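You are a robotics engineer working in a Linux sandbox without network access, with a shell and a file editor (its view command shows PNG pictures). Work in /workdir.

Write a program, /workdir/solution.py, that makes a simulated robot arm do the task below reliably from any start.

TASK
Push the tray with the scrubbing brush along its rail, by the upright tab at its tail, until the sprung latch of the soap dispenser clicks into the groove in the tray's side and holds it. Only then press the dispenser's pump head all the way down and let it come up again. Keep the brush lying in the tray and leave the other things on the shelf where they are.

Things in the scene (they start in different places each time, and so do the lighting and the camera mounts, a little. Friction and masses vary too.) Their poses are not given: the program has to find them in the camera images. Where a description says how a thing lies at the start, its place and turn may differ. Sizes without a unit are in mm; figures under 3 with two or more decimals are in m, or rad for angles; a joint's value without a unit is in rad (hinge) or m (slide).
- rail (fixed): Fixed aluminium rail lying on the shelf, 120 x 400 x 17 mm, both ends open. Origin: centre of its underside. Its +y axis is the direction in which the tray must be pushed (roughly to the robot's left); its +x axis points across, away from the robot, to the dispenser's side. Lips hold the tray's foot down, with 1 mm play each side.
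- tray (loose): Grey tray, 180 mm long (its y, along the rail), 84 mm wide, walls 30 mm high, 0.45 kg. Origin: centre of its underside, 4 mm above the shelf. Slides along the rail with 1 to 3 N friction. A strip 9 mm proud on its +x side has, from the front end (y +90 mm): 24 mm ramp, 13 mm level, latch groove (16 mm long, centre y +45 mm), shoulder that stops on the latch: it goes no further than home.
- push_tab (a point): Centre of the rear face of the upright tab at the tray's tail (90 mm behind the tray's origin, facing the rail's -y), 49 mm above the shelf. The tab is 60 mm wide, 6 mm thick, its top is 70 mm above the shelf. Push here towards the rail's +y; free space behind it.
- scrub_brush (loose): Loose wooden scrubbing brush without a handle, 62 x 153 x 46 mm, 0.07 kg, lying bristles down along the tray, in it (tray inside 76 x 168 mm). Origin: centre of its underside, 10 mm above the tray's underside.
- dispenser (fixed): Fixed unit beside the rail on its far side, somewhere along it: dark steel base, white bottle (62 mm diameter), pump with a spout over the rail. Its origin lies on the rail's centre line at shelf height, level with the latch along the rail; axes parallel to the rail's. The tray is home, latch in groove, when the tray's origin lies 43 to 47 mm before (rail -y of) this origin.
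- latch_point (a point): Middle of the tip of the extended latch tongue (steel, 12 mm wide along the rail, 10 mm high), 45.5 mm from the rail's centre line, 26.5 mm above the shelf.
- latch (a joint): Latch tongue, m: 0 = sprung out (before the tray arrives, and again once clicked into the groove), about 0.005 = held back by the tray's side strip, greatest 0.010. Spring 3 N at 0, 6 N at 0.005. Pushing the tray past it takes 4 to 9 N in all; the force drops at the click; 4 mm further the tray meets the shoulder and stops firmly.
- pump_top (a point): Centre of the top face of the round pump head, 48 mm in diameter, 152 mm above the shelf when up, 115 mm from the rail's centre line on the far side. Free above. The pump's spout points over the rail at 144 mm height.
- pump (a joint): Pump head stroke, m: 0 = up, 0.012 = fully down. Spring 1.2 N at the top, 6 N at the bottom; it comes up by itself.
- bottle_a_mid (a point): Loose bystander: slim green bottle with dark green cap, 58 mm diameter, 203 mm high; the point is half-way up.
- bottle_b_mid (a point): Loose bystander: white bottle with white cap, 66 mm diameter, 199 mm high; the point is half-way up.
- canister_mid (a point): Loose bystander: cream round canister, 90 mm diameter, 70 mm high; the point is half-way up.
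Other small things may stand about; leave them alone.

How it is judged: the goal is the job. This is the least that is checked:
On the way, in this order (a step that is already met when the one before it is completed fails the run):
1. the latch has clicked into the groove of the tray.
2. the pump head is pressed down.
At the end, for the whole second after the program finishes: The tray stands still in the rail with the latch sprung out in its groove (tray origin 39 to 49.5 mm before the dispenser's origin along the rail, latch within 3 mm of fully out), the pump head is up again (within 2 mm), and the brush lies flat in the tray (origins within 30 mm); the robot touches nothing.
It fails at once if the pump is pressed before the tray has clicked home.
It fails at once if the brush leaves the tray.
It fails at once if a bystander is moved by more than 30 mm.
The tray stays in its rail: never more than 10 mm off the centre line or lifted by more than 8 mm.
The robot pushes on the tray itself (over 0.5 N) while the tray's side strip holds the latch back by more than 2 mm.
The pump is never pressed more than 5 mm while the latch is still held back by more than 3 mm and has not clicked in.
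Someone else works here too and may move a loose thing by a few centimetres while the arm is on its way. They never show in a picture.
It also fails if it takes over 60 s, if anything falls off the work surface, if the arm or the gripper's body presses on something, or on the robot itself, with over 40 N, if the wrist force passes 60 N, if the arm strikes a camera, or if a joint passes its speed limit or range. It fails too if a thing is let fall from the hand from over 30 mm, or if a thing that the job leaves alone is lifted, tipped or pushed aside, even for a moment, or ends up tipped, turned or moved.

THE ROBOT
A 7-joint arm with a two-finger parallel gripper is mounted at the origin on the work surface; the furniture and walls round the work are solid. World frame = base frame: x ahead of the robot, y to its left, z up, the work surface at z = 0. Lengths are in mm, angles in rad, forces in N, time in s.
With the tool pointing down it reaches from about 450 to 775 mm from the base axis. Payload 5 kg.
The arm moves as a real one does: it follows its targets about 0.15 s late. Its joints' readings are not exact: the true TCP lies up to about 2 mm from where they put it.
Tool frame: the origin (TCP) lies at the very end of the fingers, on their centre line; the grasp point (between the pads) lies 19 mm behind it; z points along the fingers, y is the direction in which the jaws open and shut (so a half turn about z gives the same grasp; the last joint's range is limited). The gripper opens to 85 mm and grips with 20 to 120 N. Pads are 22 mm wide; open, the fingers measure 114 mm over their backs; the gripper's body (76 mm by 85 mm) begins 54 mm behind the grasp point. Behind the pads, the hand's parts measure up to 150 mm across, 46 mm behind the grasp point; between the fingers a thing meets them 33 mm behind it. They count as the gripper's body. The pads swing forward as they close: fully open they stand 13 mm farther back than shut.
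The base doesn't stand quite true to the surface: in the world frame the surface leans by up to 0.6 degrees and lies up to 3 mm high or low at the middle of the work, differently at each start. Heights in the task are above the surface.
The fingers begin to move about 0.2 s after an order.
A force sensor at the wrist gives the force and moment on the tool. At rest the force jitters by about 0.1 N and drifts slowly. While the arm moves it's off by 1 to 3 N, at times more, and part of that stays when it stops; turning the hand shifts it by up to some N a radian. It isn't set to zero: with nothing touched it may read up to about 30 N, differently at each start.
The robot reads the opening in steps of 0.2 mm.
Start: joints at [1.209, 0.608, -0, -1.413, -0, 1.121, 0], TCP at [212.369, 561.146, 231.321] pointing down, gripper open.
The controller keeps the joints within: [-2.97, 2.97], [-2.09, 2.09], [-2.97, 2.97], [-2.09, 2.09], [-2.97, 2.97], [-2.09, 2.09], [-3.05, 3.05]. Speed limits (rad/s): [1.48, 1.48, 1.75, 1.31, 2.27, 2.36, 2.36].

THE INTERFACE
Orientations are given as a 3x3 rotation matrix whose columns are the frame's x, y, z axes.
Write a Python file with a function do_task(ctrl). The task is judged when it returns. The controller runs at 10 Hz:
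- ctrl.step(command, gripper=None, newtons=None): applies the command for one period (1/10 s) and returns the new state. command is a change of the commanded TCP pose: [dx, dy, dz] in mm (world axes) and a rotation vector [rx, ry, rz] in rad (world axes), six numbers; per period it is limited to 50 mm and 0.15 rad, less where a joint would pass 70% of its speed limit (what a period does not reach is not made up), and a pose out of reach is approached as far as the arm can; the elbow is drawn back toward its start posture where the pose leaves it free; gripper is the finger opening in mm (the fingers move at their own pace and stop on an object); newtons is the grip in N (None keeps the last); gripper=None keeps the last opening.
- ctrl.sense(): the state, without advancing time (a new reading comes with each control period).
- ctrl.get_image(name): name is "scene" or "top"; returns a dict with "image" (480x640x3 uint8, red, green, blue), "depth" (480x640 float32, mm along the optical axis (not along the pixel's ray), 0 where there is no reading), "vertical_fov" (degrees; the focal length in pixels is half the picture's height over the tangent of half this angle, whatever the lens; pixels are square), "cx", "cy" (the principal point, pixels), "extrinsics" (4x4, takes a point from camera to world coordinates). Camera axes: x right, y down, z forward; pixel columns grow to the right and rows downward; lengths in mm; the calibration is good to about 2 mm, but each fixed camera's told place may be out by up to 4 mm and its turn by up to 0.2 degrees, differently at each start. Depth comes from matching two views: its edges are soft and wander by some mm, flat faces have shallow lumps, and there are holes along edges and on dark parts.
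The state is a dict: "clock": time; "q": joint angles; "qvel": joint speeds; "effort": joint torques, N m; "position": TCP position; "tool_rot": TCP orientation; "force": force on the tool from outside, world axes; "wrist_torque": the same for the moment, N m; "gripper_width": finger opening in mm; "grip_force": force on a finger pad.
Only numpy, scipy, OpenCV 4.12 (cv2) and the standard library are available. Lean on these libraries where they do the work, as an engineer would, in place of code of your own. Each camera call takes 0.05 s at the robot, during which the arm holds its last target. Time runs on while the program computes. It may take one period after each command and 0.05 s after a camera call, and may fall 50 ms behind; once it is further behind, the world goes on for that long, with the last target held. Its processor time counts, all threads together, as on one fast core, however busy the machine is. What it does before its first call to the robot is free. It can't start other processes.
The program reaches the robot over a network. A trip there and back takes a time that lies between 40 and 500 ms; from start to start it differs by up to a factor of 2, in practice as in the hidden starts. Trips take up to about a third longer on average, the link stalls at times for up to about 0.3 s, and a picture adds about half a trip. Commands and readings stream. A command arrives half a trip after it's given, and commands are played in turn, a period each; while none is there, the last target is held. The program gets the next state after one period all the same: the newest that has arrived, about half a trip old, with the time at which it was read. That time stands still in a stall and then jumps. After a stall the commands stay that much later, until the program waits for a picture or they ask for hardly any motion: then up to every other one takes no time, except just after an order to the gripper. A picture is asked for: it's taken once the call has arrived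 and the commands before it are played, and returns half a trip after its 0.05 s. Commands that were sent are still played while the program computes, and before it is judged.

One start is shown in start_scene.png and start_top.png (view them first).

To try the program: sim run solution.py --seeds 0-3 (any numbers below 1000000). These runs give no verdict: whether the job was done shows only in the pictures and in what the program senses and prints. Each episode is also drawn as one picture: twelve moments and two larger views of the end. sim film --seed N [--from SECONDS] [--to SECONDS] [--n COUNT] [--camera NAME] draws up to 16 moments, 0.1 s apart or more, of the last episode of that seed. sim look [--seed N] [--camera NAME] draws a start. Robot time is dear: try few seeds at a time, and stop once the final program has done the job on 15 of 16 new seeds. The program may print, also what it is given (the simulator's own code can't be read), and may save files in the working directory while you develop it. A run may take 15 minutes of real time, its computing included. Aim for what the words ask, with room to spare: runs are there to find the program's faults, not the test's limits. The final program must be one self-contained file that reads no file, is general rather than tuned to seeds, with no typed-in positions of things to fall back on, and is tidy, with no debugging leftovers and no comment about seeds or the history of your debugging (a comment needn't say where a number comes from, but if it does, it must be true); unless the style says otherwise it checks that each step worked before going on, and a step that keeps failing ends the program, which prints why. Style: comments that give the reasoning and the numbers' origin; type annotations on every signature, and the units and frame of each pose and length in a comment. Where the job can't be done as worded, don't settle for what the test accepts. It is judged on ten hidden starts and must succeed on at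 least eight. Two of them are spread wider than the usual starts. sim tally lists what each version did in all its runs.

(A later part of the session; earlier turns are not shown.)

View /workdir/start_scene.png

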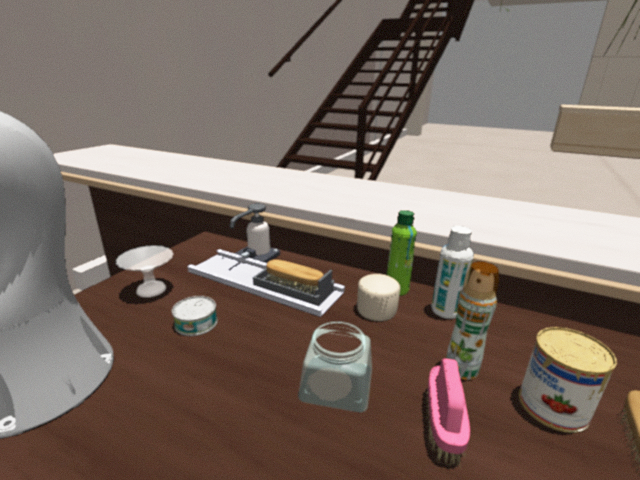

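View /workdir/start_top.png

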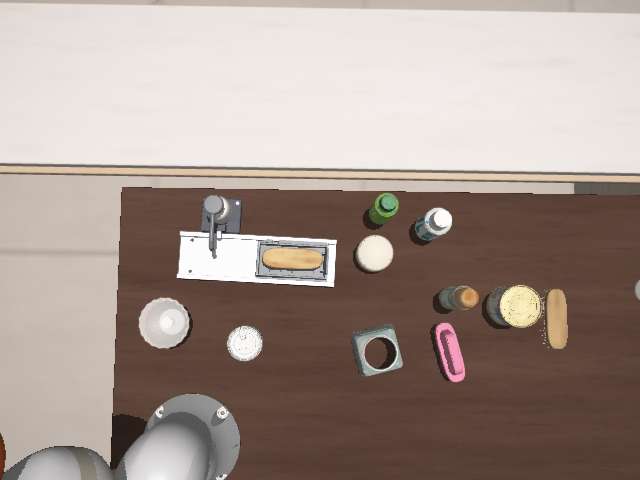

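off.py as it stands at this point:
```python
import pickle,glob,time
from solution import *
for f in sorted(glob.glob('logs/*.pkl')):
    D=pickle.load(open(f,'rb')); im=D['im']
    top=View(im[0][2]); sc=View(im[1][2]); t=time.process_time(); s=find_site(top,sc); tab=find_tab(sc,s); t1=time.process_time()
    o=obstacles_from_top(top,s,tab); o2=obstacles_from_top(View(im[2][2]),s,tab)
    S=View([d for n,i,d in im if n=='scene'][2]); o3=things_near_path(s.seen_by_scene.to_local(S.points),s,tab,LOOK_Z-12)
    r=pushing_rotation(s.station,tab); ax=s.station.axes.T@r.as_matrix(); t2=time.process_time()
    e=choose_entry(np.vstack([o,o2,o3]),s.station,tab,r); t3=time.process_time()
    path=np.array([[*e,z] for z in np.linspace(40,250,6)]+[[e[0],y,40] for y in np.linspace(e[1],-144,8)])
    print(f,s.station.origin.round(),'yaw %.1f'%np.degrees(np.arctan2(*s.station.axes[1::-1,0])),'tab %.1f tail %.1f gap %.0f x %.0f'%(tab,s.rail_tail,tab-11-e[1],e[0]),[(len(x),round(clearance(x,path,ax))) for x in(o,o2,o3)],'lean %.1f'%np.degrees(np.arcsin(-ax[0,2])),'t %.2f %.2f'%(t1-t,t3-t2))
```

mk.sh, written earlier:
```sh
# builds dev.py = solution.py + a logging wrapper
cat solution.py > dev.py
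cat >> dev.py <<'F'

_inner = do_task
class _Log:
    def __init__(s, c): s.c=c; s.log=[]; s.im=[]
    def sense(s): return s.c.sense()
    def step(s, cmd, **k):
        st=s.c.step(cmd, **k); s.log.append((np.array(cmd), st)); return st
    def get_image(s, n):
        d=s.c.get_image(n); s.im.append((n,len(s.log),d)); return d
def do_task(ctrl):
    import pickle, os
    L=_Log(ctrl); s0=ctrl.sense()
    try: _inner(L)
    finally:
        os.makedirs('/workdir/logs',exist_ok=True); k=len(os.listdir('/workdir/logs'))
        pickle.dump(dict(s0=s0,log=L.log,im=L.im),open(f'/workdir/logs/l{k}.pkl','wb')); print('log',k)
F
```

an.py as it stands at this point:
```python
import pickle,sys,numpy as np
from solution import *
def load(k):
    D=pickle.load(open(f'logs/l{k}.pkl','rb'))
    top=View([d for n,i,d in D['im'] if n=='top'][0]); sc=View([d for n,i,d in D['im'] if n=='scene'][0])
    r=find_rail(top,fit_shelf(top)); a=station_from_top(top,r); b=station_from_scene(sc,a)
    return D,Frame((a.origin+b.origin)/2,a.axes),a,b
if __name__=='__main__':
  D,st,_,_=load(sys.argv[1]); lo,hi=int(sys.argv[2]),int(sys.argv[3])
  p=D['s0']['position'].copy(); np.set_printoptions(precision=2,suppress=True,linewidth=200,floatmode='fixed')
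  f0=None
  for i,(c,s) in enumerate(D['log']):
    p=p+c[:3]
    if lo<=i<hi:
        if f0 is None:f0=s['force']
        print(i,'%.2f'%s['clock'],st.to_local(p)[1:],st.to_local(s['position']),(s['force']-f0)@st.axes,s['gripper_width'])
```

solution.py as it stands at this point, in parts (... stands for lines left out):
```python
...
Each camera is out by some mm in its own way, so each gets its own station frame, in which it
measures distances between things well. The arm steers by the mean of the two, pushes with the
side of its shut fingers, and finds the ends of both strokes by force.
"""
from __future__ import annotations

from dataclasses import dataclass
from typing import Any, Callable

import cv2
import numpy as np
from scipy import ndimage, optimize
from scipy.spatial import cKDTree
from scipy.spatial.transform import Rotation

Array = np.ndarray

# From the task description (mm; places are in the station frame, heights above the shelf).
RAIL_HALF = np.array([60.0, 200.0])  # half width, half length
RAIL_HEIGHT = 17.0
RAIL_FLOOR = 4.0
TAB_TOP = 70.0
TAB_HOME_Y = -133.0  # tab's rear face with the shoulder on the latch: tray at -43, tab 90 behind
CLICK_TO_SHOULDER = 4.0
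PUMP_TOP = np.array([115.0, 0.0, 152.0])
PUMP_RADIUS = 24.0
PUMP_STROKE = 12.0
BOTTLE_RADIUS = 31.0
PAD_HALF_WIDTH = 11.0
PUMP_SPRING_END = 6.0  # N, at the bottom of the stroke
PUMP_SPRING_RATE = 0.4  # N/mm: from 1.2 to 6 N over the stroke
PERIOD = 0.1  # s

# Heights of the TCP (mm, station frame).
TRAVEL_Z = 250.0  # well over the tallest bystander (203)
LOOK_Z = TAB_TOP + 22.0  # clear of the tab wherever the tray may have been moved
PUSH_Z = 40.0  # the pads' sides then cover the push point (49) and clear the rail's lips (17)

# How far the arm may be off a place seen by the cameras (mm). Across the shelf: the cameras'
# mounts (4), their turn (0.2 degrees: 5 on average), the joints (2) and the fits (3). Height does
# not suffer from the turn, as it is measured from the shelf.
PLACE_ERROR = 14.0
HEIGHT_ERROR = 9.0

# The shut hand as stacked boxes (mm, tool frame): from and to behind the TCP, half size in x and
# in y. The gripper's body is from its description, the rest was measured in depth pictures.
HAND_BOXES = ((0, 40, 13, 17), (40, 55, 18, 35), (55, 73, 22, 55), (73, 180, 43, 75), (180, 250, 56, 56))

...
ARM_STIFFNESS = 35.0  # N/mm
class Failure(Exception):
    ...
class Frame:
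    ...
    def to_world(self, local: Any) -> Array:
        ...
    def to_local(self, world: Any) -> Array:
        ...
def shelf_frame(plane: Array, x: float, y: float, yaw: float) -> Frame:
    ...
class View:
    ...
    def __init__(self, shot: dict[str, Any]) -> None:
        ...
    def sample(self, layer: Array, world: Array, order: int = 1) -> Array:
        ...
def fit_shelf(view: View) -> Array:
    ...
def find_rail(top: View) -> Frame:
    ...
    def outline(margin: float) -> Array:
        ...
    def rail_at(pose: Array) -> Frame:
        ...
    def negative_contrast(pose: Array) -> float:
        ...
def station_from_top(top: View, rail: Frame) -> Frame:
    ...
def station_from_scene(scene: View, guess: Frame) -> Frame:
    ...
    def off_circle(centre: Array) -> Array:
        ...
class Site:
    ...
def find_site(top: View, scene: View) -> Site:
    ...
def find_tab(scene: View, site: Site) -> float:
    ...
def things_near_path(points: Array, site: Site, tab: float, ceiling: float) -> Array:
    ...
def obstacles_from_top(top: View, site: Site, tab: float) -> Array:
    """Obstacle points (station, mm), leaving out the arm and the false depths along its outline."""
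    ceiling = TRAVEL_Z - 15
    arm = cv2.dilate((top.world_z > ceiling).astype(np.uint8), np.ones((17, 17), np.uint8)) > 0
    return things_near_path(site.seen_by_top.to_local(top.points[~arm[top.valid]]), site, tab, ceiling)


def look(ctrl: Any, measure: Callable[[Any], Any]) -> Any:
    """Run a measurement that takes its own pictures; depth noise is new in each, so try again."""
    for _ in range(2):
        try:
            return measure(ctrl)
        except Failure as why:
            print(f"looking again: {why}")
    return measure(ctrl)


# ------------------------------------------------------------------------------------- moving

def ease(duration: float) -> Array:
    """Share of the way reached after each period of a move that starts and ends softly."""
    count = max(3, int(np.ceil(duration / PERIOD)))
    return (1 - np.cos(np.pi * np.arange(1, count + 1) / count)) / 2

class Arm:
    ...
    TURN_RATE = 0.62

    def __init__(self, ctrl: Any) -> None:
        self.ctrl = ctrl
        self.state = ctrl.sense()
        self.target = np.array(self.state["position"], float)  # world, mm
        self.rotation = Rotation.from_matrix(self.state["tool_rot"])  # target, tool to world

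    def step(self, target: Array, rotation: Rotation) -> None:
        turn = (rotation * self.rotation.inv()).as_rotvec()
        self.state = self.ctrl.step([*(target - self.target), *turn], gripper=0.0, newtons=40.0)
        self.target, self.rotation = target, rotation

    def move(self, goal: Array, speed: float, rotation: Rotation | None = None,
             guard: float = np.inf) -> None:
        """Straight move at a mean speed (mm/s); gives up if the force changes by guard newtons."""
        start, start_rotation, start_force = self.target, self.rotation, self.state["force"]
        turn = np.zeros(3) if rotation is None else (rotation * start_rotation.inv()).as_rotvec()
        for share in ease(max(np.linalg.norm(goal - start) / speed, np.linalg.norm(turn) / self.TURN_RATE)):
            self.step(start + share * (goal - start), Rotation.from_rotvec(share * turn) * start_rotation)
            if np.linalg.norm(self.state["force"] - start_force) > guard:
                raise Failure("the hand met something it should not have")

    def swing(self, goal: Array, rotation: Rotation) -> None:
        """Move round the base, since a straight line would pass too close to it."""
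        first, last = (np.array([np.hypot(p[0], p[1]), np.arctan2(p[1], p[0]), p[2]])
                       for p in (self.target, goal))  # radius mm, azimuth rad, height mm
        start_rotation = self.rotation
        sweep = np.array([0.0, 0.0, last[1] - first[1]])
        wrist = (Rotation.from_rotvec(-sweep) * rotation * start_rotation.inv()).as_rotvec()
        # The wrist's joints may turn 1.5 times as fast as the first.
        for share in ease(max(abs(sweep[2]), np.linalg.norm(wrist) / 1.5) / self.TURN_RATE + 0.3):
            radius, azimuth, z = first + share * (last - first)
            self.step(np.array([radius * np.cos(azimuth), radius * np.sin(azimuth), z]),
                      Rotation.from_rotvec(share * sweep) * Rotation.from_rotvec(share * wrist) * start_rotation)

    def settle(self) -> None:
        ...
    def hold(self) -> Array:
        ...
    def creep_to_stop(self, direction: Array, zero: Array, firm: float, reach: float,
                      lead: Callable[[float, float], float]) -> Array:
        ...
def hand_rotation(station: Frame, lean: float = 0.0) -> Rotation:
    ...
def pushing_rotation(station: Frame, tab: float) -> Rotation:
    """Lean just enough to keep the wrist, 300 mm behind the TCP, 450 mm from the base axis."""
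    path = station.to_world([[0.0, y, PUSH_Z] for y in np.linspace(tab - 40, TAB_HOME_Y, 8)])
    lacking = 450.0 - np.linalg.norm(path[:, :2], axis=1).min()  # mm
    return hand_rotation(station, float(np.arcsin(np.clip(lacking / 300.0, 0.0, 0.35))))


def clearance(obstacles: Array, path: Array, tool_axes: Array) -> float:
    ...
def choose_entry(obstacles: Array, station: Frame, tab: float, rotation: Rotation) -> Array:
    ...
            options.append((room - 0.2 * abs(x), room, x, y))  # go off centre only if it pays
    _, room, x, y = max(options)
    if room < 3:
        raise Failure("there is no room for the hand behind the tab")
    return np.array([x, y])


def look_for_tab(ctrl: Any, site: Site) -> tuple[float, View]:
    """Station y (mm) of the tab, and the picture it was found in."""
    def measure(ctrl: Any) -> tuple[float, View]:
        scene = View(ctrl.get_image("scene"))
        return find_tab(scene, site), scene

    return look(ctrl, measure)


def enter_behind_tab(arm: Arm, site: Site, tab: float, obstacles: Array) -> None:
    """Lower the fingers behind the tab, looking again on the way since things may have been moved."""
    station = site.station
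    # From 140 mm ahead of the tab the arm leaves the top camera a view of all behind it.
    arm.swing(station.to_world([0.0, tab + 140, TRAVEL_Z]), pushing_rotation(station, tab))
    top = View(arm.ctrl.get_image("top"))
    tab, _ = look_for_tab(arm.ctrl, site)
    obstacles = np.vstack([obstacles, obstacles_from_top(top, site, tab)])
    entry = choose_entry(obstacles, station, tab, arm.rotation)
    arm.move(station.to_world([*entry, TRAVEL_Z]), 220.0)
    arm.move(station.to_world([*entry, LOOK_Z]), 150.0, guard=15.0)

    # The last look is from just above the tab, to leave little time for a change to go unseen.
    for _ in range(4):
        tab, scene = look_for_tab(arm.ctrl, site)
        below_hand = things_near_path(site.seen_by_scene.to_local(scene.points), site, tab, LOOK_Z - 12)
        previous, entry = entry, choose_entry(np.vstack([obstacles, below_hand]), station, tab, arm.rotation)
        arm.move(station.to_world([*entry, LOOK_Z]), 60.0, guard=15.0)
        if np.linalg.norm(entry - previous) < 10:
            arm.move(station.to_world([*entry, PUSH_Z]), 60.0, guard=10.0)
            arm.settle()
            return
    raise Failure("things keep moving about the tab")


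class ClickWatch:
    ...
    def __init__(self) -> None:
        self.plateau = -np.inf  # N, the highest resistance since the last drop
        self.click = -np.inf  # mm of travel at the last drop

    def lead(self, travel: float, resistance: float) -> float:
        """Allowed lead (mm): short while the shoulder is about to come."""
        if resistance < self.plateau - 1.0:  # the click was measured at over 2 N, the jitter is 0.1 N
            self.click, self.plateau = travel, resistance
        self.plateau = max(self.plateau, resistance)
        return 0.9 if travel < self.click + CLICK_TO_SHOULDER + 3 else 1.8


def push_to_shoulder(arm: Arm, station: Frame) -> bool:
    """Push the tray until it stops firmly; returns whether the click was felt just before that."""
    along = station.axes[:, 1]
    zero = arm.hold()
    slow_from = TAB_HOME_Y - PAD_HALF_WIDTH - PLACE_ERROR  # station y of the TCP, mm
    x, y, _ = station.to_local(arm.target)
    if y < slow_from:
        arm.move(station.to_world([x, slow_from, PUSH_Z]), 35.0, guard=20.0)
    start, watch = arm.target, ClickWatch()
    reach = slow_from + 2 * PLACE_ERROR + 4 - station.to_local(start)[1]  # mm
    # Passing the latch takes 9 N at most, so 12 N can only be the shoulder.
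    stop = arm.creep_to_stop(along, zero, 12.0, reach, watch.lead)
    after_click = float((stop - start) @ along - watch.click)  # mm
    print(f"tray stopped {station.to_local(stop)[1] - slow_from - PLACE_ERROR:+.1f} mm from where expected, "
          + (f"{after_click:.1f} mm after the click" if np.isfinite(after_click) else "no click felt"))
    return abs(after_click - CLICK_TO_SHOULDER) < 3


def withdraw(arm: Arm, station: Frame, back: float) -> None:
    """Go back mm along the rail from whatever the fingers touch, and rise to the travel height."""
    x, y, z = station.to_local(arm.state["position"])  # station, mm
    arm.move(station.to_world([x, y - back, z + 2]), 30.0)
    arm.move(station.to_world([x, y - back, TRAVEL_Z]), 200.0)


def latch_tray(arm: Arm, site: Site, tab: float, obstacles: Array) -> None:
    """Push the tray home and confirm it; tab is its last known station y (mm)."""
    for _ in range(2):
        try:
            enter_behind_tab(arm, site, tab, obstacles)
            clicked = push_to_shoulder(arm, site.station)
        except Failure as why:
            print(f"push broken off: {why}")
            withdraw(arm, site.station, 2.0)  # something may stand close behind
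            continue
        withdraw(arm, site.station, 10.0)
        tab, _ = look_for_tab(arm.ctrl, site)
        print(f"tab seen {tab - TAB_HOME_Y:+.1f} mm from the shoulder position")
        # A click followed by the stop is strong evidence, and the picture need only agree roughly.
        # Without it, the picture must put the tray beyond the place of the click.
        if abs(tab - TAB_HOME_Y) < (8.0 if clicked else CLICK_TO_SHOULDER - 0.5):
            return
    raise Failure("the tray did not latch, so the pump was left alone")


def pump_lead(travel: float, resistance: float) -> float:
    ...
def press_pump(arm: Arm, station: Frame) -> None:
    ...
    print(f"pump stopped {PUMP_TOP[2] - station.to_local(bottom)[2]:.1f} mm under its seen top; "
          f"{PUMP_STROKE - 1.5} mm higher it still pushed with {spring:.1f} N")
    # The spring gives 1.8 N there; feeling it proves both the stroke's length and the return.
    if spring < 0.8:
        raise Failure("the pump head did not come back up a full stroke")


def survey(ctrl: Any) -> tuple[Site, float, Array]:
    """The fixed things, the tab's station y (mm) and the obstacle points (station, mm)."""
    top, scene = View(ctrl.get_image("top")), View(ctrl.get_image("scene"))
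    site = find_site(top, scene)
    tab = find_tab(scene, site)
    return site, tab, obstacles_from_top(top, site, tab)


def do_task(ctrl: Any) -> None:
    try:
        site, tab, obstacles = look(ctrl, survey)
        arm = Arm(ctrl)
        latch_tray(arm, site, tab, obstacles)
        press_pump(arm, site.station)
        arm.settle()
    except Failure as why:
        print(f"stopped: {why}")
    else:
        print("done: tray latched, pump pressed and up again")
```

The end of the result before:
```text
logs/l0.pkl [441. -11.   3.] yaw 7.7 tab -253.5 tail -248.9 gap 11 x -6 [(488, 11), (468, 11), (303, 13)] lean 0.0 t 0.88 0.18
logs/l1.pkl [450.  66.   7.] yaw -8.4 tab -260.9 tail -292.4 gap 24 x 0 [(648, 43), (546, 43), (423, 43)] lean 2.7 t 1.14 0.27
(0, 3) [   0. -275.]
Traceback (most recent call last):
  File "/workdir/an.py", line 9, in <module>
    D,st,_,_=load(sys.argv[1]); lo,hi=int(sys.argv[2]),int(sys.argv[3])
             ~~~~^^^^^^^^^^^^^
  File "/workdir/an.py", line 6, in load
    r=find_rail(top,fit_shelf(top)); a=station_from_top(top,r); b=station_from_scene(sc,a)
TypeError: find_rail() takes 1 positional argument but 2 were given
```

```bash
cd /workdir; sed -i 's/find_rail(top,fit_shelf(top))/find_rail(top)/' an.py; python3 an.py 0 76 100 | cut -c1-90; sh mk.sh; sim run dev.py --seeds 1-4; OMP_NUM_THREADS=1 python3 off.py
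```

```text
76 9.78 [-287.08   91.97] [  -0.03 -287.06   92.33] [0.00 0.00 0.00] 0.0
77 9.88 [-287.08   91.97] [  -0.01 -287.07   92.06] [0.04 0.03 0.06] 0.0
78 10.45 [-287.28   91.97] [   0.02 -287.07   91.97] [0.04 0.05 0.05] 0.0
79 10.56 [-287.68   91.97] [   0.02 -287.08   91.97] [ 0.03 -0.04 -0.09] 0.0
80 10.65 [-287.88   91.97] [   0.03 -287.14   91.96] [ 0.02 -0.02  0.03] 0.0
81 10.76 [-287.88   90.40] [   0.01 -287.42   91.98] [-0.08 -0.01 -0.09] 0.0
82 10.85 [-287.88   85.88] [   0.02 -287.67   91.95] [0.01 0.02 0.26] 0.0
83 10.96 [-287.88   78.97] [   0.03 -287.85   91.17] [0.14 0.07 0.72] 0.0
84 11.06 [-287.88   70.48] [   0.06 -287.91   88.53] [-0.26  0.04  0.71] 0.0
85 11.16 [-287.87   61.45] [   0.07 -287.95   83.51] [ 0.13 -0.19  0.15] 0.0
86 11.26 [-287.87   52.97] [   0.06 -287.94   76.45] [0.30 0.05 0.44] 0.0
87 11.36 [-287.87   46.05] [   0.06 -287.94   68.18] [0.35 0.13 0.06] 0.0
88 11.46 [-287.87   41.54] [   0.03 -287.93   59.63] [ 0.22 -0.20 -0.36] 0.0
89 11.56 [-287.87   39.97] [  -0.01 -287.89   51.86] [-0.02 -0.17 -0.42] 0.0
90 11.65 [-287.87   39.97] [  -0.03 -287.86   46.22] [-0.04 -0.33 -0.64] 0.0
91 11.75 [-287.87   39.97] [  -0.07 -287.84   42.40] [ 0.13 -0.13 -0.47] 0.0
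92 11.86 [-287.87   39.97] [  -0.06 -287.84   40.62] [-0.07 -0.08 -0.14] 0.0
93 11.96 [-287.87   39.97] [  -0.03 -287.85   40.15] [ 0.09 -0.16 -0.02] 0.0
94 12.06 [-287.87   39.97] [  -0.03 -287.86   40.02] [ 0.07 -0.08  0.07] 0.0
95 12.16 [-287.87   39.97] [  -0.02 -287.87   39.99] [ 0.11 -0.12 -0.01] 0.0
96 12.25 [-287.87   39.97] [  -0.02 -287.88   39.98] [ 0.14 -0.12 -0.02] 0.0
97 12.35 [-287.65   39.97] [  -0.02 -287.86   39.97] [ 0.11 -0.21 -0.02] 0.0
98 12.46 [-286.98   39.97] [  -0.01 -287.87   39.98] [-0.01 -0.22 -0.01] 0.0
99 12.56 [-285.88   39.97] [  -0.02 -287.78   39.97] [ 0.15 -0.24 -0.03] 0.0
seed 1: ran (31.01 s, 0.61 s of it while the program computed)
  peaks (forces smoothed over 0.04 s; joint_speed as a share of its limit): {'wrist_N': 20.95, 'joint_speed': 0.46}
  printed:
    tray stopped +1.3 mm from where expected, 4.9 mm after the click
    tab seen -0.5 mm from the shoulder position
    pump stopped 13.9 mm under its seen top; 10.5 mm higher it still pushed with 1.6 N
    done: tray latched, pump pressed and up again
    log 2
seed 2: ran (30.0 s, 0.64 s of it while the program computed)
  peaks (forces smoothed over 0.04 s; joint_speed as a share of its limit): {'wrist_N': 18.31, 'joint_speed': 0.5}
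  printed:
    tray stopped -1.6 mm from where expected, 4.9 mm after the click
    tab seen -1.2 mm from the shoulder position
    pump stopped 13.9 mm under its seen top; 10.5 mm higher it still pushed with 1.7 N
    done: tray latched, pump pressed and up again
    log 5
seed 3: ran (33.8 s, 0.64 s of it while the program computed)
  peaks (forces smoothed over 0.04 s; joint_speed as a share of its limit): {'wrist_N': 19.58, 'joint_speed': 0.51}
  printed:
    tray stopped +1.9 mm from where expected, 4.9 mm after the click
    tab seen -3.0 mm from the shoulder position
    pump stopped 11.3 mm under its seen top; 10.5 mm higher it still pushed with 1.7 N
    done: tray latched, pump pressed and up again
    log 3
seed 4: ran (31.16 s, 0.55 s of it while the program computed)
  peaks (forces smoothed over 0.04 s; joint_speed as a share of its limit): {'wrist_N': 18.6, 'joint_speed': 0.49}
  printed:
    tray stopped +3.9 mm from where expected, 5.0 mm after the click
    tab seen -1.8 mm from the shoulder position
    pump stopped 10.2 mm under its seen top; 10.5 mm higher it still pushed with 1.9 N
    done: tray latched, pump pressed and up again
    log 4
seed 1 drawn, picture: /workdir/pics/film_10_1.png
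seed 2 drawn, picture: /workdir/pics/film_10_2.png
seed 3 drawn, picture: /workdir/pics/film_10_3.png
seed 4 drawn, picture: /workdir/pics/film_10_4.png
4 run
logs/l0.pkl [441. -11.   3.] yaw 7.7 tab -253.5 tail -248.9 gap 11 x -6 [(488, 11), (468, 11), (303, 13)] lean 0.0 t 1.21 0.21
logs/l1.pkl [450.  66.   7.] yaw -8.4 tab -260.9 tail -292.4 gap 24 x 0 [(648, 43), (546, 43), (423, 43)] lean 2.7 t 1.15 0.26
logs/l2.pkl [441. -10.   3.] yaw 7.7 tab -253.0 tail -248.9 gap 11 x -6 [(488, 12), (489, 12), (308, 15)] lean 0.0 t 1.05 0.19
logs/l3.pkl [451.  36.  -2.] yaw 1.5 tab -253.6 tail -254.3 gap 24 x 0 [(456, 35), (457, 39), (273, 33)] lean 0.0 t 0.75 0.10
logs/l4.pkl [ 449. -119.    2.] yaw -7.4 tab -230.7 tail -243.7 gap 24 x 0 [(524, 54), (535, 58), (212, 41)] lean -0.0 t 0.74 0.20
logs/l5.pkl [476.  48.   4.] yaw -7.1 tab -256.9 tail -277.9 gap 24 x 0 [(339, 61), (326, 60), (244, 55)] lean -0.0 t 1.02 0.12
```

View /workdir/pics/film_10_4.png

```bash
cd /workdir; cat > v7.py <<'E'
import pickle,sys
from solution import *
rows=[]
for k in sys.argv[1:]:
    D=pickle.load(open(f'logs/l{k}.pkl','rb')); im=D['im']
    s=find_site(View(im[0][2]),View(im[1][2])); S=[d for n,i,d in im if n=='scene']
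    print(k,[round(find_tab(View(d),s),1) for d in S],[round(D['log'][i][1]['clock'],1) for n,i,d in im if n=='scene'],'q',np.abs([x['q'] for c,x in D['log']]).max(0).round(2))
    c=lambda d:d['image'][170:400,60:,::-1]
    rows.append(np.hstack([c(S[0]),c(S[2]),np.clip(cv2.absdiff(c(S[0]),c(S[-1])).astype(int)*3,0,255).astype(np.uint8)]))
cv2.imwrite('o.png',np.vstack(rows))
E
python3 v7.py 2 3 4 5; python3 an.py 4 115 270 | cut -c1-90
```

View /workdir/o.png

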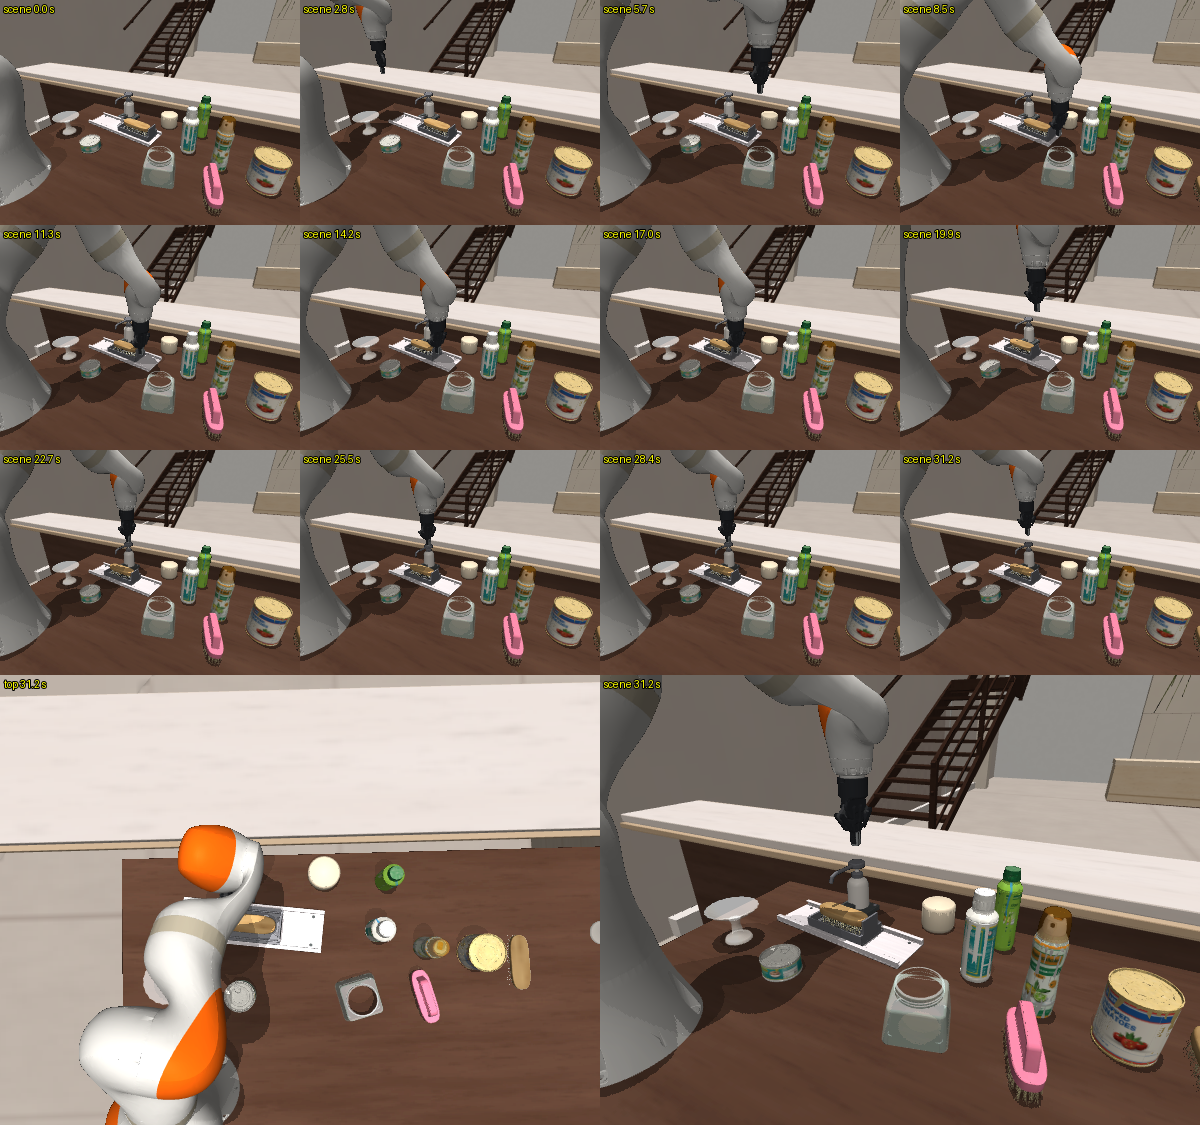

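```text
2 [-253.0, -254.1, -253.3, -133.5] [1.0, 4.2, 6.5, 19.1] q [1.21 0.81 0.55 1.89 0.23 1.13 1.45]
3 [-253.6, -253.0, -252.5, -136.0] [1.3, 4.5, 6.7, 21.5] q [1.21 0.77 0.56 1.94 0.25 1.12 1.55]
4 [-230.7, -230.7, -230.6, -134.8] [1.0, 4.6, 6.7, 19.8] q [1.21 0.82 0.59 1.82 0.25 1.14 1.48]
5 [-256.9, -257.0, -256.8, -134.2] [1.2, 4.0, 6.1, 18.4] q [1.21 0.74 0.56 1.93 0.26 1.15 1.55]
115 13.35 [-150.81   40.00] [  -0.05 -152.24   40.03] [0.00 0.00 0.00] 0.0
116 13.45 [-150.34   40.00] [  -0.05 -151.80   40.03] [ 0.23  0.01 -0.00] 0.0
117 13.54 [-149.89   40.00] [  -0.04 -151.41   40.03] [ 0.19 -0.01 -0.24] 0.0
118 13.65 [-149.50   40.00] [  -0.04 -150.93   40.03] [ 0.10  0.01 -0.21] 0.0
119 13.75 [-149.02   40.00] [  -0.05 -150.49   40.03] [ 0.15 -0.15 -0.23] 0.0
120 13.85 [-148.57   40.00] [  -0.06 -150.07   40.02] [ 0.16 -0.06 -0.14] 0.0
121 13.95 [-148.16   40.00] [  -0.05 -149.62   40.03] [ 0.12 -0.00 -0.13] 0.0
122 14.05 [-147.72   40.00] [  -0.05 -149.16   40.03] [ 0.20 -0.01 -0.12] 0.0
123 14.15 [-147.25   40.00] [  -0.05 -148.74   40.03] [ 0.21 -0.02 -0.08] 0.0
124 14.25 [-146.83   40.00] [  -0.06 -148.29   40.02] [ 0.23 -0.07 -0.16] 0.0
125 14.33 [-146.38   40.00] [  -0.04 -147.93   40.03] [ 0.05 -0.09 -0.26] 0.0
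126 14.45 [-146.01   40.00] [  -0.05 -147.40   40.02] [ 0.16 -0.20 -0.09] 0.0
127 14.55 [-145.49   40.00] [  -0.05 -146.97   40.03] [ 0.16  0.11 -0.18] 0.0
128 14.65 [-145.07   40.00] [  -0.05 -146.56   40.03] [ 0.07 -0.13 -0.12] 0.0
129 14.75 [-144.65   40.00] [  -0.05 -146.10   40.03] [ 0.13 -0.16 -0.04] 0.0
130 14.85 [-144.19   40.00] [  -0.06 -145.64   40.03] [ 0.09 -0.28 -0.01] 0.0
131 14.94 [-143.73   40.00] [  -0.00 -145.13   40.02] [ 1.32  2.55 -0.53] 0.0
132 15.04 [-143.73   40.00] [   0.02 -144.64   40.02] [ 1.39  2.23 -0.40] 0.0
133 15.15 [-143.69   40.00] [   0.03 -144.17   40.03] [ 1.34  2.34 -0.57] 0.0
134 15.25 [-143.39   40.00] [   0.03 -143.92   40.02] [ 1.37  2.31 -0.53] 0.0
135 15.35 [-143.09   40.00] [   0.01 -143.86   40.02] [ 1.39  2.05 -0.49] 0.0
136 15.45 [-142.91   40.00] [   0.03 -143.64   40.02] [ 1.34  2.35 -0.32] 0.0
137 15.53 [-142.70   40.00] [   0.04 -143.41   40.02] [ 1.36  2.24 -0.59] 0.0
138 15.64 [-142.46   40.00] [   0.03 -143.17   40.03] [ 1.40  2.40 -0.32] 0.0
139 15.73 [-142.23   40.00] [   0.03 -142.97   40.03] [ 1.36  2.25 -0.48] 0.0
140 15.85 [-142.03   40.00] [   0.03 -142.73   40.02] [ 1.34  2.28 -0.29] 0.0
141 15.95 [-141.78   40.00] [   0.03 -142.49   40.03] [ 1.34  2.21 -0.48] 0.0
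142 15.98 [-141.54   40.00] [   0.04 -142.42   40.03] [ 1.32  2.29 -0.36] 0.0
143 16.14 [-141.48   40.00] [   0.03 -142.08   40.02] [ 1.22  2.33 -0.43] 0.0
144 16.23 [-141.18   40.00] [   0.02 -141.93   40.02] [ 1.05  2.26 -0.32] 0.0
145 16.33 [-140.99   40.00] [   0.02 -141.75   40.02] [ 1.28  2.27 -0.45] 0.0
146 16.45 [-140.81   40.00] [   0.03 -141.56   40.03] [ 1.25  2.29 -0.46] 0.0
147 16.54 [-140.62   40.00] [   0.04 -141.37   40.03] [ 1.28  2.22 -0.47] 0.0
148 16.65 [-140.43   40.00] [   0.03 -141.15   40.03] [ 1.37  2.36 -0.44] 0.0
149 16.74 [-140.21   40.00] [   0.04 -140.99   40.03] [ 1.30  2.39 -0.53] 0.0
150 16.85 [-140.05   40.00] [   0.02 -140.82   40.03] [ 0.85  0.90 -0.27] 0.0
151 16.94 [-139.84   40.00] [  -0.02 -140.74   40.03] [ 0.13 -0.27 -0.13] 0.0
152 17.05 [-139.72   40.00] [  -0.08 -140.60   40.03] [-0.34 -1.32  0.01] 0.0
153 17.13 [-139.56   40.00] [  -0.09 -140.50   40.03] [-0.74 -1.98 -0.01] 0.0
154 17.25 [-139.43   40.00] [  -0.11 -140.32   40.03] [-0.88 -2.64  0.06] 0.0
155 17.35 [-139.24   40.00] [  -0.11 -140.29   40.04] [-1.20 -4.51 -0.40] 0.0
156 17.45 [-139.15   40.00] [  -0.15 -140.25   40.04] [-1.66 -6.14 -0.64] 0.0
157 17.54 [-139.07   40.00] [  -0.18 -140.22   40.03] [-2.13 -7.66 -0.61] 0.0
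158 17.64 [-139.00   40.00] [  -0.19 -140.18   40.05] [-2.60 -9.29 -0.63] 0.0
159 17.75 [-139.00   40.00] [  -0.21 -140.15   40.06] [ -2.89 -10.56  -0.31] 0.0
160 17.85 [-139.00   40.00] [  -0.23 -140.13   40.06] [ -3.19 -11.34  -0.22] 0.0
161 17.94 [-139.00   40.00] [  -0.24 -140.14   40.07] [ -3.40 -11.96  -0.14] 0.0
162 18.05 [-140.63   40.30] [  -0.25 -140.16   40.07] [ -3.59 -12.75   0.07] 0.0
163 18.15 [-144.57   41.03] [  -0.25 -140.17   40.08] [ -3.61 -12.85   0.06] 0.0
164 18.25 [-148.51   41.76] [  -0.26 -140.28   40.11] [-2.13 -7.20 -1.79] 0.0
165 18.35 [-150.14   42.06] [  -0.12 -140.96   40.31] [ 1.59  4.05 -1.45] 0.0
166 18.45 [-150.14   46.27] [  -0.09 -143.82   40.89] [ 1.12  3.83 -0.99] 0.0
167 18.55 [-150.14   58.57] [  -0.16 -147.15   41.51] [ 1.27  3.32 -1.07] 0.0
168 18.65 [-150.14   77.95] [  -0.27 -149.15   42.61] [ 1.27  3.44 -1.58] 0.0
169 18.75 [-150.14  102.84] [  -0.36 -149.83   46.99] [ 1.38  3.64 -2.25] 0.0
170 18.84 [-150.14  131.23] [  -0.33 -150.01   56.42] [ 1.46  3.85 -3.10] 0.0
171 18.94 [-150.14  160.83] [  -0.16 -150.12   73.11] [ 1.58  3.35 -2.17] 0.0
172 19.05 [-150.14  189.22] [   0.08 -150.26   97.61] [ 1.38  3.74 -2.25] 0.0
173 19.15 [-150.14  214.11] [   0.29 -150.36  124.30] [ 1.96  3.67 -1.67] 0.0
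174 19.24 [-150.14  233.49] [   0.42 -150.42  150.35] [ 0.84  3.68 -1.09] 0.0
175 19.34 [-150.14  245.78] [   0.48 -150.45  178.38] [ 1.78  3.82 -0.13] 0.0
176 19.45 [-150.14  250.00] [   0.42 -150.44  205.75] [ 0.52  4.04 -0.73] 0.0
177 19.82 [-146.47  250.00] [  -0.14 -150.22  248.72] [ 1.22  3.72 -0.62] 0.0
178 19.93 [-135.80  250.00] [   0.04 -149.83  249.68] [ 1.02  3.35 -1.00] 0.0
179 20.03 [-119.19  250.00] [   2.03 -147.28  249.92] [ 0.78  2.51 -1.07] 0.0
180 20.13 [-98.27 250.00] [   7.68 -140.04  249.99] [ 0.49  2.63 -1.10] 0.0
181 20.23 [-75.07 250.00] [  16.48 -128.84  250.02] [ 1.11  2.84 -1.15] 0.0
182 20.33 [-51.87 250.00] [  31.24 -109.98  250.01] [ 0.48  2.89 -0.77] 0.0
183 20.43 [-30.95 250.00] [ 46.20 -90.78 250.08] [ 1.75  2.76 -1.39] 0.0
184 20.52 [-14.34 250.00] [ 63.51 -68.38 250.09] [ 1.67  3.63 -0.83] 0.0
185 20.62 [ -3.68 250.00] [ 80.17 -46.56 250.09] [ 1.99  4.21 -0.94] 0.0
186 20.73 [ -0.00 250.00] [ 95.63 -26.09 250.08] [ 1.99  4.59 -1.04] 0.0
187 20.83 [ -0.00 247.82] [106.02 -12.15 250.08] [ 2.27  5.07 -1.08] 0.0
188 20.93 [ -0.00 241.50] [111.84  -4.24 249.86] [ 1.84  4.66 -0.96] 0.0
189 21.02 [ -0.00 231.65] [114.03  -1.34 248.68] [ 1.24  4.17 -0.37] 0.0
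190 21.13 [ -0.00 219.25] [114.82  -0.35 244.21] [ 1.26  3.95 -0.14] 0.0
191 21.23 [ -0.00 205.50] [115.02  -0.11 237.30] [ 1.62  3.93 -0.40] 0.0
192 21.33 [ -0.00 191.74] [115.15  -0.05 225.96] [ 1.18  3.79 -0.88] 0.0
193 21.43 [ -0.00 179.34] [115.17  -0.02 213.37] [ 1.53  3.64 -0.68] 0.0
194 21.53 [ -0.00 169.49] [115.15  -0.03 200.03] [ 1.08  3.71 -1.50] 0.0
195 21.63 [ -0.00 163.17] [115.11  -0.01 187.23] [ 1.56  3.38 -1.56] 0.0
196 21.73 [ -0.00 161.00] [115.05  -0.02 177.04] [ 1.03  3.53 -1.77] 0.0
197 21.82 [ -0.00 161.00] [115.01   0.00 168.63] [ 1.19  3.80 -2.07] 0.0
198 21.93 [ -0.00 161.00] [114.94   0.01 163.47] [ 1.28  3.66 -1.37] 0.0
199 22.02 [ -0.00 161.00] [114.94  -0.00 161.78] [ 1.45  4.03 -1.21] 0.0
200 22.13 [ -0.00 161.00] [114.98  -0.02 161.19] [ 1.38  3.78 -1.12] 0.0
201 22.23 [ -0.00 161.00] [114.99  -0.00 161.05] [ 1.51  3.78 -1.07] 0.0
202 22.33 [ -0.00 161.00] [115.00  -0.01 161.01] [ 1.48  3.73 -1.10] 0.0
203 22.43 [ -0.00 161.00] [115.00  -0.02 161.00] [ 1.57  3.90 -0.96] 0.0
204 22.53 [ -0.00 159.33] [115.00  -0.01 161.00] [ 1.54  3.88 -1.09] 0.0
205 22.62 [ -0.00 157.66] [115.01  -0.01 160.97] [ 1.43  3.88 -0.76] 0.0
206 22.73 [ -0.00 156.00] [115.03  -0.00 160.02] [ 1.42  3.70 -0.76] 0.0
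207 22.83 [ -0.00 155.01] [115.02  -0.01 158.58] [ 1.32  3.61 -1.01] 0.0
208 22.93 [ -0.00 153.58] [115.01  -0.01 157.15] [ 1.55  3.49 -1.22] 0.0
209 23.02 [ -0.00 152.15] [114.99   0.00 155.92] [ 1.35  3.87 -1.03] 0.0
210 23.13 [ -0.00 150.91] [115.01  -0.01 154.40] [ 1.35  3.72 -0.96] 0.0
211 23.23 [ -0.00 149.39] [115.02  -0.00 153.16] [1.19 3.79 0.37] -0.0
212 23.32 [ -0.00 148.11] [115.02  -0.01 151.84] [0.95 3.79 0.83] -0.0
213 23.43 [ -0.00 146.79] [115.04  -0.01 150.36] [0.87 3.75 1.42] -0.0
214 23.53 [ -0.00 145.29] [115.04  -0.01 149.01] [0.69 3.80 1.86] -0.0
215 23.63 [ -0.00 144.73] [115.05  -0.01 147.70] [0.72 3.77 2.23] -0.0
216 23.73 [ -0.00 144.15] [115.05  -0.01 146.34] [0.73 3.63 3.12] 0.0
217 23.83 [ -0.00 144.15] [115.06  -0.01 145.39] [0.62 3.67 3.53] 0.0
218 23.93 [ -0.00 144.15] [115.06  -0.01 144.75] [0.44 3.66 3.47] 0.0
219 24.03 [ -0.00 143.82] [115.06  -0.00 144.42] [0.33 3.80 3.76] 0.0
220 24.13 [ -0.00 143.78] [115.06  -0.01 144.32] [0.32 3.76 3.78] 0.0
221 24.23 [ -0.00 143.68] [115.06  -0.01 144.15] [0.32 3.67 3.85] 0.0
222 24.33 [ -0.00 143.51] [115.06  -0.01 144.01] [0.18 3.87 3.93] 0.0
223 24.43 [ -0.00 143.36] [115.07  -0.01 143.91] [0.33 3.79 3.84] 0.0
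224 24.53 [ -0.00 143.27] [115.07  -0.00 143.77] [0.18 3.76 4.04] 0.0
225 24.62 [ -0.00 143.12] [115.06  -0.01 143.64] [0.27 3.91 4.04] 0.0
226 24.73 [ -0.00 142.99] [115.07  -0.01 143.50] [0.32 3.84 4.12] 0.0
227 24.83 [ -0.00 142.85] [115.06  -0.01 143.37] [0.27 3.82 4.10] 0.0
228 24.93 [ -0.00 142.72] [115.08  -0.01 143.25] [0.20 3.79 4.12] 0.0
229 25.03 [ -0.00 142.60] [115.07  -0.02 143.11] [0.21 3.83 4.17] 0.0
230 25.13 [ -0.00 142.46] [115.07  -0.01 142.98] [0.30 3.88 4.36] 0.0
231 25.22 [ -0.00 142.32] [115.08  -0.02 142.88] [0.16 3.88 4.36] 0.0
232 25.33 [ -0.00 142.22] [115.07  -0.01 142.72] [0.24 3.82 4.29] 0.0
233 25.43 [ -0.00 142.07] [115.07  -0.01 142.59] [0.18 3.79 4.44] 0.0
234 25.53 [ -0.00 141.93] [115.07  -0.01 142.47] [0.19 3.71 4.33] 0.0
235 25.62 [ -0.00 141.81] [115.07  -0.01 142.35] [0.22 3.79 4.55] 0.0
236 25.73 [ -0.00 141.68] [115.07  -0.02 142.21] [0.12 3.77 4.56] 0.0
237 25.83 [ -0.00 141.55] [115.09  -0.01 142.09] [0.07 3.88 5.33] 0.0
238 25.93 [ -0.00 141.40] [115.09  -0.01 142.02] [-0.70  3.86  7.93] 0.0
239 25.98 [ -0.00 141.26] [115.09  -0.03 141.99] [-1.07  3.95  9.27] 0.0
240 26.13 [ -0.00 141.26] [115.10  -0.01 141.88] [-2.20  4.11 13.14] 0.0
241 26.23 [ -0.00 141.26] [115.12  -0.01 141.83] [-2.81  4.12 15.57] 0.0
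242 26.33 [ -0.00 141.26] [115.12  -0.02 141.79] [-3.20  4.13 16.57] 0.0
243 26.43 [ -0.00 142.00] [115.13  -0.04 141.79] [-3.30  4.15 16.84] 0.0
244 26.52 [ -0.01 144.02] [115.12  -0.02 141.80] [-3.21  4.06 16.36] 0.0
245 26.63 [ -0.01 146.77] [115.06  -0.02 142.07] [-1.00  3.97  6.20] 0.0
246 26.73 [ -0.02 149.53] [115.04  -0.02 143.00] [-0.10  3.76  4.14] 0.0
247 26.83 [ -0.02 151.55] [115.03  -0.02 145.24] [-0.12  3.82  3.08] 0.0
248 26.93 [ -0.02 152.29] [115.05  -0.03 147.76] [-0.43  3.81  2.26] -0.0
249 27.03 [ -0.02 152.29] [115.05  -0.03 150.03] [-0.40  3.81  1.51] -0.0
250 27.12 [ -0.02 152.29] [115.04  -0.03 151.38] [-0.42  3.80  0.90] -0.0
251 27.23 [ -0.02 152.29] [115.04  -0.04 152.06] [-0.17  3.70  0.74] -0.0
252 27.32 [ -0.02 152.29] [115.04  -0.04 152.23] [-0.06  3.61  0.67] -0.0
253 27.43 [ -0.02 152.29] [115.04  -0.03 152.29] [0.13 3.69 0.45] -0.0
254 27.52 [ -0.02 152.29] [115.04  -0.04 152.30] [-0.05  3.60  0.55] -0.0
255 27.63 [ -0.02 153.39] [115.04  -0.04 152.31] [-0.04  3.66  0.65] -0.0
256 27.73 [ -0.02 156.04] [115.03  -0.03 152.34] [0.09 3.61 0.40] -0.0
257 27.82 [ -0.02 158.69] [115.03  -0.04 152.85] [0.20 3.44 0.25] -0.0
258 27.91 [ -0.02 159.79] [115.04  -0.03 154.11] [ 0.59  3.67 -0.26] -0.0
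259 28.03 [ -0.02 159.79] [115.12  -0.03 156.91] [ 1.35  3.52 -1.22] 0.0
260 28.13 [ -0.02 159.79] [115.14  -0.03 158.69] [ 1.36  3.80 -1.01] 0.0
261 28.23 [ -0.02 159.79] [115.15  -0.03 159.43] [ 1.26  3.61 -1.18] 0.0
262 28.32 [ -0.02 159.79] [115.13  -0.03 159.69] [ 1.43  3.60 -1.23] 0.0
263 28.43 [ -0.02 159.79] [115.13  -0.02 159.77] [ 1.45  3.60 -1.21] 0.0
264 28.53 [ -0.02 159.79] [115.11  -0.02 159.78] [ 1.45  3.63 -1.36] 0.0
265 28.62 [ -0.02 159.79] [115.12  -0.03 159.78] [ 1.39  3.57 -1.33] 0.0
266 28.73 [ -0.02 162.55] [115.12  -0.02 159.79] [ 1.42  3.49 -1.27] 0.0
267 28.82 [ -0.02 170.09] [115.10  -0.03 159.84] [ 1.43  3.60 -1.70] 0.0
268 28.93 [ -0.01 180.39] [115.06  -0.01 161.39] [ 1.30  3.83 -1.89] 0.0
269 29.03 [ -0.01 190.69] [115.04  -0.01 166.16] [ 1.27  3.86 -1.75] 0.0
```

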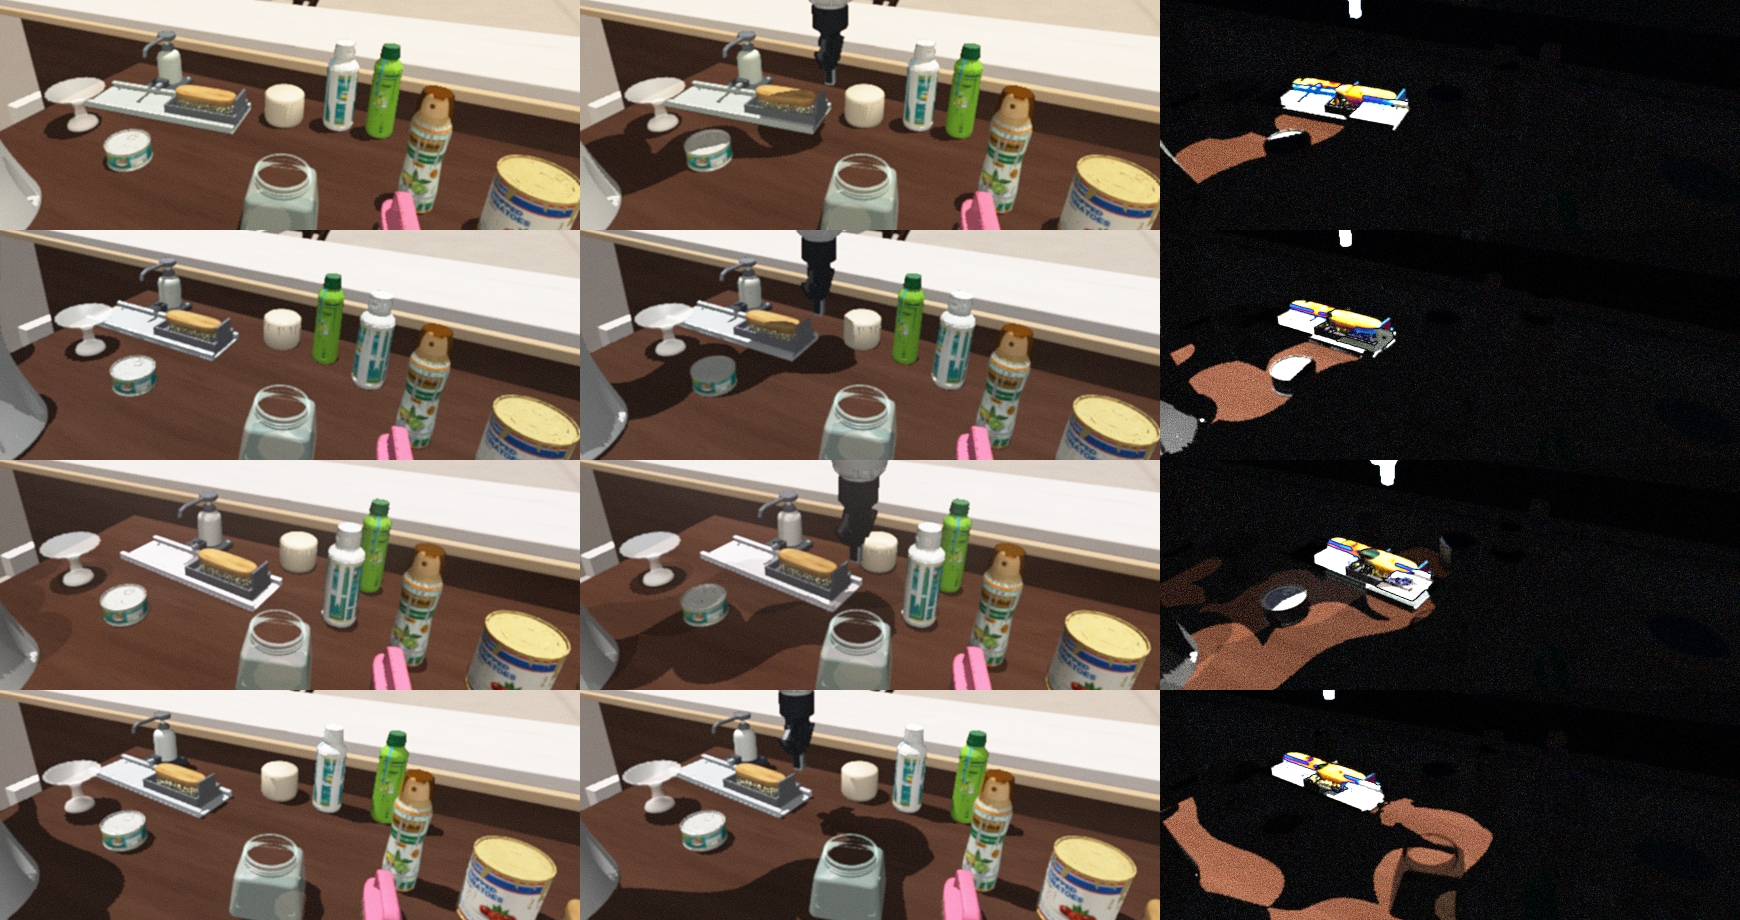

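```bash
cd /workdir; python3 - <<'E'
s=open('solution.py').read()
def rep(a,b,n=1):
    global s
    assert s.count(a)==n,a
    s=s.replace(a,b)
rep("from typing import Any, Callable\n","from typing import Any, Callable, TypeVar\n")
rep("Array = np.ndarray\n","Array = np.ndarray\nResult = TypeVar(\"Result\")\n")
rep('''# How far the arm may be off a place seen by the cameras (mm). Across the shelf: the cameras'
# mounts (4), their turn (0.2 degrees: 5 on average), the joints (2) and the fits (3). Height does
# not suffer from the turn, as it is measured from the shelf.
''','''# How far the arm may be off a place seen by the cameras (mm): their mounts (4), their turn of 0.2
# degrees (5 along the shelf, 2 in height), the joints (2), and an allowance for the fits (3 and 1).
''')
a=s.index("def look(ctrl"); b=s.index("# ------------------------------------------------------------------------------------- moving")
s=s[:a]+'''def look(measure: Callable[[], Result]) -> Result:
    """Give a measurement that takes its own pictures three tries, as the depth noise is new in each."""
    for _ in range(2):
        try:
            return measure()
        except Failure as why:
            print(f"looking again: {why}")
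    return measure()


def survey(ctrl: Any) -> tuple[Site, float, Array]:
    """The fixed things, the tab's station y (mm) and the obstacle points (station, mm)."""
    def measure() -> tuple[Site, float, Array]:
        top, scene = View(ctrl.get_image("top")), View(ctrl.get_image("scene"))
        site = find_site(top, scene)
        tab = find_tab(scene, site)
        return site, tab, obstacles_from_top(top, site, tab)

    return look(measure)


def look_for_tab(ctrl: Any, site: Site) -> tuple[float, View]:
    """Station y (mm) of the tab, and the picture it was found in."""
    def measure() -> tuple[float, View]:
        scene = View(ctrl.get_image("scene"))
        return find_tab(scene, site), scene

    return look(measure)


'''+s[b:]
a=s.rindex("def look_for_tab"); b=s.index("def enter_behind_tab"); s=s[:a]+s[b:]
a=s.rindex("def survey"); b=s.index("def do_task"); s=s[:a]+s[b:]
rep("look(ctrl, survey)","survey(ctrl)")
rep("        self.click = -np.inf  # mm of travel at the last drop\n","        self.drops: list[float] = []  # mm of travel; the top of the strip's ramp can give one too\n")
rep("            self.click, self.plateau = travel, resistance\n","            self.drops.append(travel)\n            self.plateau = resistance\n")
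rep("        return 0.9 if travel < self.click + CLICK_TO_SHOULDER + 3 else 1.8\n",'''        return 0.9 if self.drops and travel < self.drops[-1] + CLICK_TO_SHOULDER + 3 else 1.8

    def clicked_before(self, stop: float) -> bool:
        """Whether a drop came the groove's play, and the fingers' give, before stop (mm of travel)."""
        return any(CLICK_TO_SHOULDER - 2 < stop - drop < CLICK_TO_SHOULDER + 3 for drop in self.drops)
''')
a=s.index("    after_click = float("); b=s.index("def withdraw")
s=s[:a]+'''    clicked = watch.clicked_before(float((stop - start) @ along))
    print(f"tray stopped {station.to_local(stop)[1] - home:+.1f} mm from where expected; "
          f"click {'felt' if clicked else 'not felt'}")
    return clicked


'''+s[b:]
rep("    slow_from = TAB_HOME_Y - PAD_HALF_WIDTH - PLACE_ERROR  # station y of the TCP, mm\n","    home = TAB_HOME_Y - PAD_HALF_WIDTH  # station y of the TCP, mm\n    slow_from = home - PLACE_ERROR\n")
rep("reach = slow_from + 2 * PLACE_ERROR + 4 - station.to_local(start)[1]  # mm","reach = home + PLACE_ERROR + 2 - station.to_local(start)[1]  # mm; the fingers give a little")
rep('''    def step(self, target: Array, rotation: Rotation) -> None:
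''','''    def step(self, target: Array, rotation: Rotation) -> None:
        """One period towards a TCP pose (world, mm)."""
''')
rep('"""Straight move at a mean speed (mm/s); gives up if the force changes by guard newtons."""','"""Go straight to goal (world, mm) at a mean speed (mm/s), unless the force changes by guard N."""')
rep('"""Move round the base, since a straight line would pass too close to it."""','"""Go to goal (world, mm) round the base, since a straight line would pass too close to it."""')
rep('''    """Lean just enough to keep the wrist, 300 mm behind the TCP, 450 mm from the base axis."""
''','''    """Hand rotation for a push from station y = tab (mm).

    It leans just enough to keep the wrist, 300 mm behind the TCP, at the arm's inner reach of 450 mm.
    """
''')
rep('''    """Lower the fingers behind the tab, looking again on the way since things may have been moved."""
''','''    """Lower the fingers behind the tab, looking again on the way since things may have been moved.

    tab is its last known y, obstacles are the points seen so far (both station, mm).
    """
''')
rep('"""Push the tray home and confirm it; tab is its last known station y (mm)."""','"""Push the tray home and confirm it; tab (its y) and obstacles are as last seen (station, mm)."""')
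open('solution.py','w').write(s)
E
cat solution.py > inj.py; cat >> inj.py <<'E'

# fault injection: the first two looks report the tab 35 mm further on (as if the tray were moved back late);
# the first push is broken off half way
_ft=find_tab; _n=[0]
def find_tab(scene, site):
    y=_ft(scene,site); _n[0]+=1
    print('look',_n[0],round(y,1))
    return y+35 if _n[0]<=2 else y
_ps=push_to_shoulder; _m=[0]
def push_to_shoulder(arm, station):
    _m[0]+=1
    if _m[0]==1:
        print('entry',station.to_local(arm.target).round(1))
        arm.move(arm.target+60*station.axes[:,1],35.); raise Failure('injected')
    return _ps(arm,station)
E
sim run inj.py --seeds 5-6
```

```text
seed 5: ran (37.93 s, 0.33 s of it while the program computed)
  peaks (forces smoothed over 0.04 s; joint_speed as a share of its limit): {'wrist_N': 18.99, 'joint_speed': 0.51}
  printed:
    look 1 -216.3
    look 2 -217.0
    look 3 -216.7
    look 4 -216.5
    entry [  -0.  -251.5   40. ]
    push broken off: injected
    look 5 -181.8
    look 6 -181.9
    tray stopped +0.4 mm from where expected; click felt
    look 7 -134.1
    tab seen -1.1 mm from the shoulder position
    pump stopped 10.8 mm under its seen top; 10.5 mm higher it still pushed with 1.8 N
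    done: tray latched, pump pressed and up again
seed 6: ran (39.16 s, 0.27 s of it while the program computed)
  peaks (forces smoothed over 0.04 s; joint_speed as a share of its limit): {'wrist_N': 19.21, 'joint_speed': 0.51}
  printed:
    look 1 -266.9
    look 2 -267.0
    look 3 -266.6
    look 4 -266.8
    entry [   0.  -301.8   40. ]
    push broken off: injected
    look 5 -232.1
    look 6 -232.3
    tray stopped +0.9 mm from where expected; click felt
    look 7 -134.1
    tab seen -1.1 mm from the shoulder position
    pump stopped 15.2 mm under its seen top; 10.5 mm higher it still pushed with 1.7 N
    done: tray latched, pump pressed and up again
seed 5 drawn, picture: /workdir/pics/film_12_5.png
seed 6 drawn, picture: /workdir/pics/film_12_6.png
2 run
```

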